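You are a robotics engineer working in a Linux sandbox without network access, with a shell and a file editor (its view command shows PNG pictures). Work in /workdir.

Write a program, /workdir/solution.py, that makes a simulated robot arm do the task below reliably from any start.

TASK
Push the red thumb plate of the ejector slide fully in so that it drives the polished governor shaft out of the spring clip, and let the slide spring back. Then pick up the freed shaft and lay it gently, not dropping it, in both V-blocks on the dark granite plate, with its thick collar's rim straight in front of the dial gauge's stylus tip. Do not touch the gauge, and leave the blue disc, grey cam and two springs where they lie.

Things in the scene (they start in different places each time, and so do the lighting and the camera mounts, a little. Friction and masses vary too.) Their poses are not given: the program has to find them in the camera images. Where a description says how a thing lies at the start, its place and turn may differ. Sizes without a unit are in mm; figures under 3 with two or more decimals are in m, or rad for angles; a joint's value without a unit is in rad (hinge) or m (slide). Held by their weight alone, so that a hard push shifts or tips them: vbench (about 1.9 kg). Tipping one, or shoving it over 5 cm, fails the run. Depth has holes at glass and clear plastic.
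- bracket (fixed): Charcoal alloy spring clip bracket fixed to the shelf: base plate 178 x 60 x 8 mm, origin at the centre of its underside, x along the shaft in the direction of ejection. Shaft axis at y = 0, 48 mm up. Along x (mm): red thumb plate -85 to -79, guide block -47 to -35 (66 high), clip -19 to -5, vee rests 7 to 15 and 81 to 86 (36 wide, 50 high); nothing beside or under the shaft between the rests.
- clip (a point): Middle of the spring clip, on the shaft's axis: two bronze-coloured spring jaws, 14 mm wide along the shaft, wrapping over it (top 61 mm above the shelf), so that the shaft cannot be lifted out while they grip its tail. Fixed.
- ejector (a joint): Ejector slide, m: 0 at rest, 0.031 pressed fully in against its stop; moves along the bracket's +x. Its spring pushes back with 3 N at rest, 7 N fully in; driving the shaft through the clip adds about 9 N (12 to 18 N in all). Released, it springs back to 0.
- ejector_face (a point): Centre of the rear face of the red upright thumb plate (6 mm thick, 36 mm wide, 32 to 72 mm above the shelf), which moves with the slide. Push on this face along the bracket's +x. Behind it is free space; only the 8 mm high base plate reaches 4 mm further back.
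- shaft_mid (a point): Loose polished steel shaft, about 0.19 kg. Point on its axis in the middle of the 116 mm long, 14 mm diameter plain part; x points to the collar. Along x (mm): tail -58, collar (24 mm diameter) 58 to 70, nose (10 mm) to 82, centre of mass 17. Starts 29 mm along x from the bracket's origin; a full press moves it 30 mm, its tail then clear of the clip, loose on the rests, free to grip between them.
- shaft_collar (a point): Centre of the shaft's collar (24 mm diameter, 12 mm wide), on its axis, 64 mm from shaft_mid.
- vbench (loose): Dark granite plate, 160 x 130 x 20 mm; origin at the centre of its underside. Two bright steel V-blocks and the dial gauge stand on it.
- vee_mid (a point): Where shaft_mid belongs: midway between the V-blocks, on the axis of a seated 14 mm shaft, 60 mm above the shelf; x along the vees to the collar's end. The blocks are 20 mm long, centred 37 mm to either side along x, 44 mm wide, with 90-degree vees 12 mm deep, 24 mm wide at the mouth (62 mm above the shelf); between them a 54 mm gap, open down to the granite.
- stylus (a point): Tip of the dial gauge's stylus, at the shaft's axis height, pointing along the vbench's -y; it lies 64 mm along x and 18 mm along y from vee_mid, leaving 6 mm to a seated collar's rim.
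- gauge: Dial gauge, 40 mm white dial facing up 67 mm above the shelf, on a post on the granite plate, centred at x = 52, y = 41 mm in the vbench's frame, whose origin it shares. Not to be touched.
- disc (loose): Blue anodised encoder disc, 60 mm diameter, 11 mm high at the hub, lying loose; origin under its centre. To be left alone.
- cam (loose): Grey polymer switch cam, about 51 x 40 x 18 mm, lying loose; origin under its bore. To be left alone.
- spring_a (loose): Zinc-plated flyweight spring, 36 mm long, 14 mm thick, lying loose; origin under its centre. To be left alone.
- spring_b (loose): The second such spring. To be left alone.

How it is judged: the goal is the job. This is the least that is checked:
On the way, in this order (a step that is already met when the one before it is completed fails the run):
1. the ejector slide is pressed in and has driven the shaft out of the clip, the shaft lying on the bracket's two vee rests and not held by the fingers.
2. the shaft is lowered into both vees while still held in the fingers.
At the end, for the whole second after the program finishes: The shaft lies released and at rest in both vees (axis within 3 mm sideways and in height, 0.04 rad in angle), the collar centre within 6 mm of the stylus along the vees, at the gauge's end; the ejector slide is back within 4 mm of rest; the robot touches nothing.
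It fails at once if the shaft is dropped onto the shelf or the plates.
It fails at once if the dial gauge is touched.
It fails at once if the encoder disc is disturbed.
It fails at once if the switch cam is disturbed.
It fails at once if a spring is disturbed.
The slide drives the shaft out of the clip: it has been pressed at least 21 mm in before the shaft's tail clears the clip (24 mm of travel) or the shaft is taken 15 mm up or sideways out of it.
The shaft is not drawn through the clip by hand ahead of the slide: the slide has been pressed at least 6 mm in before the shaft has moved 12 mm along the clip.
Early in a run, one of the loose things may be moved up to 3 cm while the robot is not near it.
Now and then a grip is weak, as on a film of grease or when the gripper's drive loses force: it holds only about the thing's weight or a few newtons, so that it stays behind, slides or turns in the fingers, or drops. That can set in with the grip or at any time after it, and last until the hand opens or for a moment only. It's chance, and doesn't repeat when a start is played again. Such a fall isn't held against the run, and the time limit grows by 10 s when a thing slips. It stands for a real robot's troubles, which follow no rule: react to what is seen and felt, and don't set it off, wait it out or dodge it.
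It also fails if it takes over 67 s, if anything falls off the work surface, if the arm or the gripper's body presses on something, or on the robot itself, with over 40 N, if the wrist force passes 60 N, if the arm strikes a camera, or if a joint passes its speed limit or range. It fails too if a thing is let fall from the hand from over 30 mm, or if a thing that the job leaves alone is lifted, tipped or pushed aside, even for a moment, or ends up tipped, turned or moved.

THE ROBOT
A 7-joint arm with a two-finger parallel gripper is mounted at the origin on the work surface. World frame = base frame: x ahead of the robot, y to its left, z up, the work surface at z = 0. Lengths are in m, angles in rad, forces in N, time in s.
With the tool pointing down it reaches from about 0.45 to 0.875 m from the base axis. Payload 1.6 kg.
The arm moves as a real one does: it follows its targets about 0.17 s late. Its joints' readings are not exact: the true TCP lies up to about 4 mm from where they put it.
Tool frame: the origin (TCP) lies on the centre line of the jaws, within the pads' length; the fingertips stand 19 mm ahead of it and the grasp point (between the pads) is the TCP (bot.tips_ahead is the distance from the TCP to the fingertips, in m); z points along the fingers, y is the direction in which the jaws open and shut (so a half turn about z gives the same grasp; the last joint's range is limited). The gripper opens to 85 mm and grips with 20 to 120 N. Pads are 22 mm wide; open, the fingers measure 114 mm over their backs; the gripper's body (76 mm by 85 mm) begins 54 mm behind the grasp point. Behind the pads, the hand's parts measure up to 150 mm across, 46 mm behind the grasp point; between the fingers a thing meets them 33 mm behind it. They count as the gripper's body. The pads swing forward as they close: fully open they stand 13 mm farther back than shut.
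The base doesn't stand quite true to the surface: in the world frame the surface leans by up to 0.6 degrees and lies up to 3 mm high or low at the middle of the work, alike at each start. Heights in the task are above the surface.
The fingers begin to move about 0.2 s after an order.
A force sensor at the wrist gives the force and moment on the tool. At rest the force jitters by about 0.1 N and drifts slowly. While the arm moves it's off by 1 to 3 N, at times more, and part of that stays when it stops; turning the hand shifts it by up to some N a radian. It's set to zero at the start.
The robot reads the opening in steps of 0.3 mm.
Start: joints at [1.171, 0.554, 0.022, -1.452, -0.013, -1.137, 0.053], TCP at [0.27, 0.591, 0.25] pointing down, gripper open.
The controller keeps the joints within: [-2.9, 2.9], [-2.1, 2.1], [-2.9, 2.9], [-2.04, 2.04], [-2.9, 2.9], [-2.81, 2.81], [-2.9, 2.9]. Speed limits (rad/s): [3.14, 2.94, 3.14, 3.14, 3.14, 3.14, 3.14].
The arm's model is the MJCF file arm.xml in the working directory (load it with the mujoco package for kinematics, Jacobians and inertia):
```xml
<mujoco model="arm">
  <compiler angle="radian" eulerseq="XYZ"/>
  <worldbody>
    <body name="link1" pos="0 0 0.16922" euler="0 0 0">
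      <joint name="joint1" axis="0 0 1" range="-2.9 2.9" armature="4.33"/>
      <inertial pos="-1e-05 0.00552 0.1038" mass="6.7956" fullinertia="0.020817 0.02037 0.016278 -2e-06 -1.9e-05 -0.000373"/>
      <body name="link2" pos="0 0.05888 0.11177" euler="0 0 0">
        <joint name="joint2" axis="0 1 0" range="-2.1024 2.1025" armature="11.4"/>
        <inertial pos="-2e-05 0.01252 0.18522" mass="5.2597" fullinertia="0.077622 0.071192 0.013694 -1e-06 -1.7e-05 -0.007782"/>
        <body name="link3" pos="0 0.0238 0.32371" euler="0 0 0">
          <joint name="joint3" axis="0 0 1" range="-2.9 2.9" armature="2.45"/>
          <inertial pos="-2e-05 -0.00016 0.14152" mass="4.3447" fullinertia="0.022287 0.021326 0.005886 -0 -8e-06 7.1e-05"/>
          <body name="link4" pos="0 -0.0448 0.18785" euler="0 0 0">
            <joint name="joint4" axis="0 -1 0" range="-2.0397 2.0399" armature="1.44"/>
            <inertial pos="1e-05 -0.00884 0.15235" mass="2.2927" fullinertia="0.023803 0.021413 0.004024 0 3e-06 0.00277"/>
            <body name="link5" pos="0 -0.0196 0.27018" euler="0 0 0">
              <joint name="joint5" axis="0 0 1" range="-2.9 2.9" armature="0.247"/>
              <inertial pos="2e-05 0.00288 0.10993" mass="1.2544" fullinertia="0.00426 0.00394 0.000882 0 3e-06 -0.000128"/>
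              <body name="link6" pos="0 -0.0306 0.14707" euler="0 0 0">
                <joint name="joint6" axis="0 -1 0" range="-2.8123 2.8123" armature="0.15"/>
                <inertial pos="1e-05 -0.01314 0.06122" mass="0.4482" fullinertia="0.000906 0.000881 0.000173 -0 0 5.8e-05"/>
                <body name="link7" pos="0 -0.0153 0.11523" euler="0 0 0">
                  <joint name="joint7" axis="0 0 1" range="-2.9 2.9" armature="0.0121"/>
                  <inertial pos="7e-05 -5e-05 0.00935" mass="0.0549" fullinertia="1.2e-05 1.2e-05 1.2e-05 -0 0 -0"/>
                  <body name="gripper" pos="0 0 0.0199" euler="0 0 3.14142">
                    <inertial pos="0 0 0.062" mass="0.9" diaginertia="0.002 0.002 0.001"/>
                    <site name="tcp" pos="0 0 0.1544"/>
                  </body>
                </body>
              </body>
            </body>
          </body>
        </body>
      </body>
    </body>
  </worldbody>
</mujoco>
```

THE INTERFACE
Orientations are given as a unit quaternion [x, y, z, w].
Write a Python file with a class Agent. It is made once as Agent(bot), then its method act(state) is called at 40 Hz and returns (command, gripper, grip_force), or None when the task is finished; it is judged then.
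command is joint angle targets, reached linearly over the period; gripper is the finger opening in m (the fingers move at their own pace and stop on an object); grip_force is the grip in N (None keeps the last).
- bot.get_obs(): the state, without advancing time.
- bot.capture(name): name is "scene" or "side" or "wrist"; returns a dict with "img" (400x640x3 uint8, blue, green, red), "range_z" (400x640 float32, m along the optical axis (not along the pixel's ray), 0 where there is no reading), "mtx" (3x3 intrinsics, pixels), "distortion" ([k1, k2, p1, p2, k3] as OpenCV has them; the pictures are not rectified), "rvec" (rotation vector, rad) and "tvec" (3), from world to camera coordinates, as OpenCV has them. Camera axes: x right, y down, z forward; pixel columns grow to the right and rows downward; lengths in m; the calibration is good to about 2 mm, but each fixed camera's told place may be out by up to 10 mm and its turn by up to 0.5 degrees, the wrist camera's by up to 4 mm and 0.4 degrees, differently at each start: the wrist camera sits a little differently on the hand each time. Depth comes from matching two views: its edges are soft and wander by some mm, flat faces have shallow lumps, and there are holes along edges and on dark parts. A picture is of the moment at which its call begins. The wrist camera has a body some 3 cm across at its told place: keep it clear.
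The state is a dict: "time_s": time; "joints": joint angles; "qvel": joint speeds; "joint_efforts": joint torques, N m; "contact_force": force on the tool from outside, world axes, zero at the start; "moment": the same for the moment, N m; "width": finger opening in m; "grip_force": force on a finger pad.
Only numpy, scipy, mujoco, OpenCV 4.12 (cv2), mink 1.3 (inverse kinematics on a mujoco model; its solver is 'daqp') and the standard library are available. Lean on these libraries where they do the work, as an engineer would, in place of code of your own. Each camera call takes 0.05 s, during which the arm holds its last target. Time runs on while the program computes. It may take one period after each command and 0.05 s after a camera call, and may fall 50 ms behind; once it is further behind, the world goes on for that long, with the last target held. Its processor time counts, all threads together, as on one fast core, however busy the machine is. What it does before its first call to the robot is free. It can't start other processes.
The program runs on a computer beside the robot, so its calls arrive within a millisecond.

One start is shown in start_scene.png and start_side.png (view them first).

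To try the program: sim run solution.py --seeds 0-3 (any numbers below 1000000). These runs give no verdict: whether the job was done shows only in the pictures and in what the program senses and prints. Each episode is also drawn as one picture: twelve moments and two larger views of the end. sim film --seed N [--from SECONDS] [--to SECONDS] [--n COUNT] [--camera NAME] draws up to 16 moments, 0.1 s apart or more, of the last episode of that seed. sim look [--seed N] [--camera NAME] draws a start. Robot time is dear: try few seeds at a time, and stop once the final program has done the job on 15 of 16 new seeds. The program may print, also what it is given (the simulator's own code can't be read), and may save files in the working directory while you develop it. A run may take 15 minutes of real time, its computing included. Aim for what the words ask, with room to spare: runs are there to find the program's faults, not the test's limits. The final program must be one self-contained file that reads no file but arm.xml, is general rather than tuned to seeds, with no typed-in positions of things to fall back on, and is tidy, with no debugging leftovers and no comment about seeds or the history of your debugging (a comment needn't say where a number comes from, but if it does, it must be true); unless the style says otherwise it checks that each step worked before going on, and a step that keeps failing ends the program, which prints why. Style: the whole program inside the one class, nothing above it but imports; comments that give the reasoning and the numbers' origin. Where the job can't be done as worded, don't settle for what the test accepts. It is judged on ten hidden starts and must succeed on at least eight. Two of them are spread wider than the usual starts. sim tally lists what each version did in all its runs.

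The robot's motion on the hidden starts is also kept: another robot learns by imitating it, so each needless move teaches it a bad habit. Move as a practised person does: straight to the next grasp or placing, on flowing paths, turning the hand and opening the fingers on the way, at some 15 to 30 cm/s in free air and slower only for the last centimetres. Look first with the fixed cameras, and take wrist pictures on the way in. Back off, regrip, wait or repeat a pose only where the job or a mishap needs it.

```bash
cd /workdir; ls -la; sim --help; nproc; python3 -c "import mujoco,cv2,scipy;print(mujoco.__version__,cv2.__version__,scipy.__version__)"
```

View /workdir/start_scene.png

View /workdir/start_side.png

```text
total 696
drwxr-xr-x  3 agent agent   4096 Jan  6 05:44 .
drwxr-xr-x 23 root  root    4096 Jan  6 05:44 ..
-rw-r--r--  1 agent agent   2410 Jan  1  1970 arm.xml
drwxr-xr-x  2 agent agent   4096 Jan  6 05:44 pics
-rw-r--r--  1 agent agent 343076 Jan  1  1970 start_scene.png
-rw-r--r--  1 agent agent 350963 Jan  1  1970 start_side.png
usage: sim [-h] {run,look,film,tally} ...

positional arguments:
  {run,look,film,tally}

options:
  -h, --help            show this help message and exit
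4
3.10.0 4.12.0 1.16.1
```

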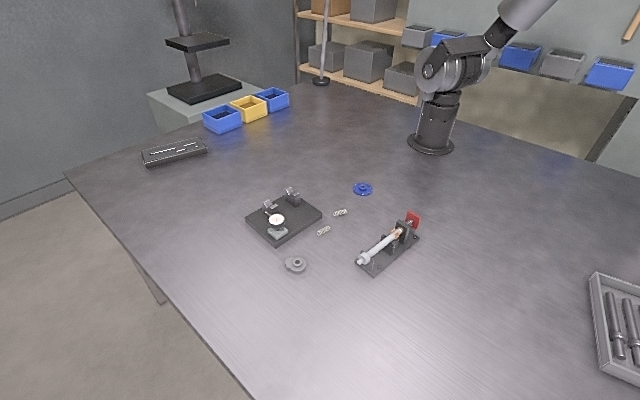

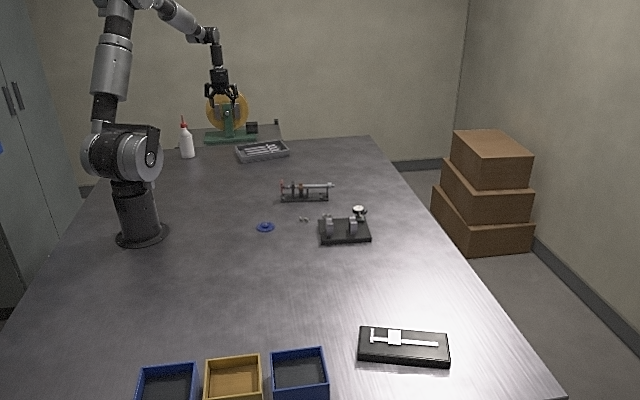

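```bash
cd /workdir; for c in run look film tally; do sim $c --help; done; ls pics; sim tally
```

```text
usage: sim run [-h] [--seeds SEEDS] [--film] program

positional arguments:
  program

options:
  -h, --help     show this help message and exit
  --seeds SEEDS
  --film
usage: sim look [-h] [--seed SEED] [--camera CAMERA]

options:
  -h, --help       show this help message and exit
  --seed SEED
  --camera CAMERA
usage: sim film [-h] [--seed SEED] [--from START] [--to STOP] [--n N]
                [--camera CAMERA]

options:
  -h, --help       show this help message and exit
  --seed SEED
  --from START
  --to STOP
  --n N
  --camera CAMERA
usage: sim tally [-h] [program]

positional arguments:
  program

options:
  -h, --help  show this help message and exit
no runs yet
```

```bash
cd /workdir; mkdir -p data; cat > probe0.py <<'E'
import numpy as np, pickle, os, time
class Agent:
    def __init__(s,bot):
        s.bot=bot
    def act(s,st):
        d={n:s.bot.capture(n) for n in('scene','side','wrist')}
        d['st']=st
        print(st, s.bot.tips_ahead, [a for a in dir(s.bot) if a[0]!='_'])
        pickle.dump(d,open('data/p0_%d.pkl'%time.time_ns(),'wb'))
        return None
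E
time sim run probe0.py --seeds 0-7; ls data pics; sim look --seed 0 --camera wrist
```

```text
seed 0: ran (1.45 s)
  peaks (forces smoothed over 0.04 s; joint_speed as a share of its limit): {'wrist_N': 0.02, 'joint_speed': 0.0}
  printed:
    {'time_s': 0.0, 'joints': array([ 1.17119166,  0.55371313,  0.02246741, -1.45252936, -0.01292439,
           -1.13657262,  0.05280381]), 'qvel': array([-8.85882447e-04, -4.15070528e-04, -8.40745858e-04,  5.41347349e-05,
            5.28223820e-04,  1.19589661e-03,  2.70959681e-05]), 'joint_efforts': array([ 1.24900812e-01, -4.56473865e+01, -1.62068898e+00,  1.26312753e+01,
           -5.24460224e-01, -2.21718030e-02,  5.69065131e-03]), 'contact_force': array([0., 0., 0.]), 'moment': array([-0.00380163, -0.00245903, -0.00571825]), 'grip_force': 0.0, 'width': 0.085514} 0.019 ['IKError', 'capture', 'get_obs', 'tips_ahead']
seed 1: ran (1.45 s)
  peaks (forces smoothed over 0.04 s; joint_speed as a share of its limit): {'wrist_N': 0.02, 'joint_speed': 0.0}
  printed:
    {'time_s': 0.0, 'joints': array([ 1.17119423,  0.55371549,  0.02246383, -1.45253191, -0.01292366,
           -1.13656583,  0.05279873]), 'qvel': array([-7.43272006e-04, -5.28910674e-05,  1.01988433e-03,  8.97811114e-04,
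            6.50641584e-04,  4.55637082e-04,  3.06495817e-04]), 'joint_efforts': array([ 1.25723922e-01, -4.56412618e+01, -1.61774461e+00,  1.26385661e+01,
           -5.19004403e-01, -1.98194824e-02,  5.59475471e-03]), 'contact_force': array([0., 0., 0.]), 'moment': array([ 0.00564283, -0.01291053,  0.00381971]), 'grip_force': 0.0, 'width': 0.085514} 0.019 ['IKError', 'capture', 'get_obs', 'tips_ahead']
seed 2: ran (1.45 s)
  peaks (forces smoothed over 0.04 s; joint_speed as a share of its limit): {'wrist_N': 0.02, 'joint_speed': 0.0}
  printed:
    {'time_s': 0.0, 'joints': array([ 1.17119768,  0.55371558,  0.02246549, -1.4525296 , -0.01292646,
           -1.13656377,  0.05280044]), 'qvel': array([ 6.97288554e-04,  3.36216453e-04,  5.51369308e-04, -6.56843232e-04,
            5.30251798e-04, -4.19735608e-05,  5.03485958e-06]), 'joint_efforts': array([ 1.24790320e-01, -4.56468836e+01, -1.62689848e+00,  1.26312085e+01,
           -5.22782292e-01, -2.17561271e-02, -9.34198914e-04]), 'contact_force': array([0., 0., 0.]), 'moment': array([ 0.00142113,  0.00741411, -0.004038  ]), 'grip_force': 0.0, 'width': 0.085514} 0.019 ['IKError', 'capture', 'get_obs', 'tips_ahead']
seed 3: ran (1.45 s)
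  peaks (forces smoothed over 0.04 s; joint_speed as a share of its limit): {'wrist_N': 0.02, 'joint_speed': 0.0}
  printed:
    {'time_s': 0.0, 'joints': array([ 1.17119519,  0.55371511,  0.02246292, -1.45252989, -0.01292021,
           -1.13656718,  0.05280125]), 'qvel': array([ 1.88228622e-04,  5.28690957e-04, -2.25528706e-04, -4.29777501e-04,
            5.77690439e-05, -8.78008940e-04, -1.22143464e-04]), 'joint_efforts': array([ 1.31008504e-01, -4.56442681e+01, -1.62370084e+00,  1.26256151e+01,
           -5.22941524e-01, -1.82011875e-02,  6.87300943e-03]), 'contact_force': array([0., 0., 0.]), 'moment': array([-0.00375555, -0.00522089, -0.00798365]), 'grip_force': 0.0, 'width': 0.085514} 0.019 ['IKError', 'capture', 'get_obs', 'tips_ahead']
seed 4: ran (1.45 s)
  peaks (forces smoothed over 0.04 s; joint_speed as a share of its limit): {'wrist_N': 0.02, 'joint_speed': 0.0}
  printed:
    {'time_s': 0.0, 'joints': array([ 1.17119483,  0.5537156 ,  0.02246476, -1.45252783, -0.01292313,
           -1.13656735,  0.05279568]), 'qvel': array([-0.00019261, -0.00044425, -0.00048079,  0.00028414,  0.0004318 ,
           -0.00047998, -0.00012467]), 'joint_efforts': array([ 1.26988281e-01, -4.56518403e+01, -1.62593901e+00,  1.26323317e+01,
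           -5.25727733e-01, -1.36930613e-02, -2.41791094e-03]), 'contact_force': array([0., 0., 0.]), 'moment': array([ 0.01482896, -0.01065078,  0.01592461]), 'grip_force': 0.0, 'width': 0.085514} 0.019 ['IKError', 'capture', 'get_obs', 'tips_ahead']
seed 5: ran (1.45 s)
  peaks (forces smoothed over 0.04 s; joint_speed as a share of its limit): {'wrist_N': 0.02, 'joint_speed': 0.0}
  printed:
    {'time_s': 0.0, 'joints': array([ 1.17119539,  0.55371287,  0.02246409, -1.45253381, -0.01292264,
           -1.13657058,  0.0527949 ]), 'qvel': array([-3.88985572e-04, -8.75654469e-04,  2.63489430e-04,  3.89319561e-05,
            4.87640881e-04, -1.51462215e-03, -6.90101276e-04]), 'joint_efforts': array([ 1.29542885e-01, -4.56533279e+01, -1.62032561e+00,  1.26227959e+01,
           -5.26832953e-01, -2.32771908e-02,  8.19005589e-03]), 'contact_force': array([0., 0., 0.]), 'moment': array([-0.00125322,  0.00335447,  0.00537725]), 'grip_force': 0.0, 'width': 0.085514} 0.019 ['IKError', 'capture', 'get_obs', 'tips_ahead']
seed 6: ran (1.45 s)
  peaks (forces smoothed over 0.04 s; joint_speed as a share of its limit): {'wrist_N': 0.02, 'joint_speed': 0.0}
  printed:
    {'time_s': 0.0, 'joints': array([ 1.17119143,  0.55371245,  0.022464  , -1.45253099, -0.01292731,
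           -1.13656421,  0.05279934]), 'qvel': array([ 1.53645055e-04, -5.20595022e-04, -3.44282162e-04,  3.56273196e-04,
            2.56261378e-04, -5.39561278e-04, -3.23156965e-05]), 'joint_efforts': array([ 1.32182339e-01, -4.56415792e+01, -1.62042760e+00,  1.26323740e+01,
           -5.29539310e-01, -1.86166786e-02,  1.31859644e-03]), 'contact_force': array([0., 0., 0.]), 'moment': array([0.00652391, 0.00237412, 0.00302583]), 'grip_force': 0.0, 'width': 0.085514} 0.019 ['IKError', 'capture', 'get_obs', 'tips_ahead']
seed 7: ran (1.45 s)
  peaks (forces smoothed over 0.04 s; joint_speed as a share of its limit): {'wrist_N': 0.02, 'joint_speed': 0.0}
  printed:
    {'time_s': 0.0, 'joints': array([ 1.17119237,  0.55371568,  0.02246345, -1.45253479, -0.01292311,
           -1.13656975,  0.05279921]), 'qvel': array([ 1.33500831e-04,  7.44297217e-05,  7.67242759e-04, -5.04779842e-04,
            4.17143590e-04,  9.69097534e-05, -4.89875440e-04]), 'joint_efforts': array([ 1.37468125e-01, -4.56511305e+01, -1.63061395e+00,  1.26380418e+01,
           -5.26178057e-01, -2.87564984e-02,  6.14080508e-03]), 'contact_force': array([0., 0., 0.]), 'moment': array([-0.00796356,  0.00533308,  0.01444765]), 'grip_force': 0.0, 'width': 0.085514} 0.019 ['IKError', 'capture', 'get_obs', 'tips_ahead']
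8 run
data:
p0_1799214266210830768.pkl
p0_1799214266811630275.pkl
p0_1799214266949335116.pkl
p0_1799214267043143359.pkl
p0_1799214273427615583.pkl
p0_1799214273475282628.pkl
p0_1799214273632210999.pkl
p0_1799214274755502616.pkl

pics:
picture: /workdir/pics/look_1.png

real	0m15.889s
user	0m0.049s
sys	0m0.004s
```

```bash
cd /workdir; cat > v0.py <<'E'
import pickle,glob,numpy as np,cv2,mujoco
np.set_printoptions(precision=4,suppress=True,linewidth=150)
m=mujoco.MjModel.from_xml_path('arm.xml');dd=mujoco.MjData(m)
rows=[]
for f in sorted(glob.glob('data/p0*')):
    d=pickle.load(open(f,'rb'))
    dd.qpos[:]=d['st']['joints'];mujoco.mj_kinematics(m,dd)
    Rt=dd.site_xmat[0].reshape(3,3);pt=dd.site_xpos[0]
    for n in('scene','side','wrist'):
        c=d[n];R=cv2.Rodrigues(np.array(c['rvec']))[0];p=-R.T@np.ravel(c['tvec'])
        print(n,p,R[2],np.array(c['mtx'])[[0,1,0,1],[0,1,2,2]],np.array(c['distortion']))
    print('  in tool',Rt.T@(p-pt),(Rt.T@R.T).ravel())
    rows.append(np.hstack([d['scene']['img'][120:330,170:520],d['side']['img'][120:330,170:520]]))
print(Rt,pt)
cv2.imwrite('a.png',np.vstack([np.hstack(rows[i:i+2]) for i in range(0,8,2)]))
def dv(z,a,b): 
    o=cv2.applyColorMap(np.clip((z-a)/(b-a)*255,0,255).astype('u1'),cv2.COLORMAP_TURBO);o[z==0]=0;return o
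cv2.imwrite('b.png',np.vstack([np.hstack([d[n]['img'],dv(d[n]['range_z'],*r)]) for n,r in(('scene',(.6,1.5)),('side',(.6,1.8)),('wrist',(0.05,.5)))]))
E
python3 v0.py
```

View /workdir/a.png

View /workdir/b.png

```text
scene [1.0125 0.3642 0.589 ] [-0.5718 -0.4976 -0.6523] [304.0051 304.0051 322.7428 196.4139] [-0.0145  0.      0.      0.      0.    ]
side [ 0.41   -1.2811  0.7193] [ 0.1087  0.8768 -0.4684] [441.1397 441.1397 315.026  209.0107] [-0.0545  0.      0.      0.      0.    ]
wrist [0.288  0.6692 0.3734] [-0.1279 -0.2757 -0.9527] [284.2905 284.2905 321.9318 199.2989] [-0.0512  0.      0.      0.      0.    ]
  in tool [ 0.0787 -0.0155 -0.1236] [-0.0015 -0.953  -0.3029  1.     -0.0009 -0.0019  0.0016 -0.3029  0.953 ]
scene [1.03   0.375  0.5699] [-0.5709 -0.5189 -0.6363] [304.0051 304.0051 322.7428 196.4139] [-0.0145  0.      0.      0.      0.    ]
side [ 0.4074 -1.2613  0.7581] [ 0.1231  0.8603 -0.4947] [441.1397 441.1397 315.026  209.0107] [-0.0545  0.      0.      0.      0.    ]
wrist [0.288  0.6692 0.3734] [-0.1279 -0.2757 -0.9527] [284.2905 284.2905 321.9318 199.2989] [-0.0512  0.      0.      0.      0.    ]
  in tool [ 0.0787 -0.0155 -0.1236] [-0.0015 -0.953  -0.3029  1.     -0.0009 -0.0019  0.0016 -0.3029  0.953 ]
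scene [1.0311 0.359  0.5724] [-0.5749 -0.505  -0.6438] [304.0051 304.0051 322.7428 196.4139] [-0.0145  0.      0.      0.      0.    ]
side [ 0.3894 -1.2534  0.7217] [ 0.1198  0.871  -0.4765] [441.1397 441.1397 315.026  209.0107] [-0.0545  0.      0.      0.      0.    ]
wrist [0.288  0.6692 0.3734] [-0.1279 -0.2757 -0.9527] [284.2905 284.2905 321.9318 199.2989] [-0.0512  0.      0.      0.      0.    ]
  in tool [ 0.0787 -0.0155 -0.1236] [-0.0015 -0.953  -0.3029  1.     -0.0009 -0.0019  0.0016 -0.3029  0.953 ]
scene [1.0176 0.3417 0.5484] [-0.5975 -0.4834 -0.6398] [304.0051 304.0051 322.7428 196.4139] [-0.0145  0.      0.      0.      0.    ]
side [ 0.4093 -1.2669  0.7352] [ 0.1092  0.8697 -0.4813] [441.1397 441.1397 315.026  209.0107] [-0.0545  0.      0.      0.      0.    ]
wrist [0.288  0.6692 0.3734] [-0.1279 -0.2757 -0.9527] [284.2905 284.2905 321.9318 199.2989] [-0.0512  0.      0.      0.      0.    ]
  in tool [ 0.0787 -0.0155 -0.1236] [-0.0015 -0.953  -0.3029  1.     -0.0009 -0.0019  0.0016 -0.3029  0.953 ]
scene [1.0209 0.3538 0.5747] [-0.5702 -0.517  -0.6384] [304.0051 304.0051 322.7428 196.4139] [-0.0145  0.      0.      0.      0.    ]
side [ 0.3894 -1.2698  0.7414] [ 0.1138  0.8774 -0.4661] [441.1397 441.1397 315.026  209.0107] [-0.0545  0.      0.      0.      0.    ]
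wrist [0.288  0.6692 0.3734] [-0.1279 -0.2757 -0.9527] [284.2905 284.2905 321.9318 199.2989] [-0.0512  0.      0.      0.      0.    ]
  in tool [ 0.0787 -0.0155 -0.1236] [-0.0015 -0.953  -0.3029  1.     -0.0009 -0.0019  0.0016 -0.3029  0.953 ]
scene [1.0274 0.3828 0.5758] [-0.6024 -0.501  -0.6213] [304.0051 304.0051 322.7428 196.4139] [-0.0145  0.      0.      0.      0.    ]
side [ 0.4243 -1.2965  0.7497] [ 0.0772  0.8743 -0.4791] [441.1397 441.1397 315.026  209.0107] [-0.0545  0.      0.      0.      0.    ]
wrist [0.288  0.6692 0.3734] [-0.1279 -0.2757 -0.9527] [284.2905 284.2905 321.9318 199.2989] [-0.0512  0.      0.      0.      0.    ]
  in tool [ 0.0787 -0.0155 -0.1236] [-0.0015 -0.953  -0.3029  1.     -0.0009 -0.0019  0.0016 -0.3029  0.953 ]
scene [1.0154 0.3601 0.5814] [-0.576  -0.4907 -0.6539] [304.0051 304.0051 322.7428 196.4139] [-0.0145  0.      0.      0.      0.    ]
side [ 0.4085 -1.2753  0.7359] [ 0.1041  0.8789 -0.4654] [441.1397 441.1397 315.026  209.0107] [-0.0545  0.      0.      0.      0.    ]
wrist [0.288  0.6692 0.3734] [-0.1279 -0.2757 -0.9527] [284.2905 284.2905 321.9318 199.2989] [-0.0512  0.      0.      0.      0.    ]
  in tool [ 0.0787 -0.0155 -0.1236] [-0.0015 -0.953  -0.3029  1.     -0.0009 -0.0019  0.0016 -0.3029  0.953 ]
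scene [1.0039 0.352  0.5486] [-0.5784 -0.5169 -0.6311] [304.0051 304.0051 322.7428 196.4139] [-0.0145  0.      0.      0.      0.    ]
side [ 0.3912 -1.2825  0.7414] [ 0.1032  0.8707 -0.4809] [441.1397 441.1397 315.026  209.0107] [-0.0545  0.      0.      0.      0.    ]
wrist [0.288  0.6692 0.3734] [-0.1279 -0.2757 -0.9527] [284.2905 284.2905 321.9318 199.2989] [-0.0512  0.      0.      0.      0.    ]
  in tool [ 0.0787 -0.0155 -0.1236] [-0.0015 -0.953  -0.3029  1.     -0.0009 -0.0019  0.0016 -0.3029  0.953 ]
[[ 0.4148  0.9099 -0.0005]
 [ 0.9099 -0.4148 -0.001 ]
 [-0.0011 -0.     -1.    ]] [0.2694 0.591  0.2499]
```

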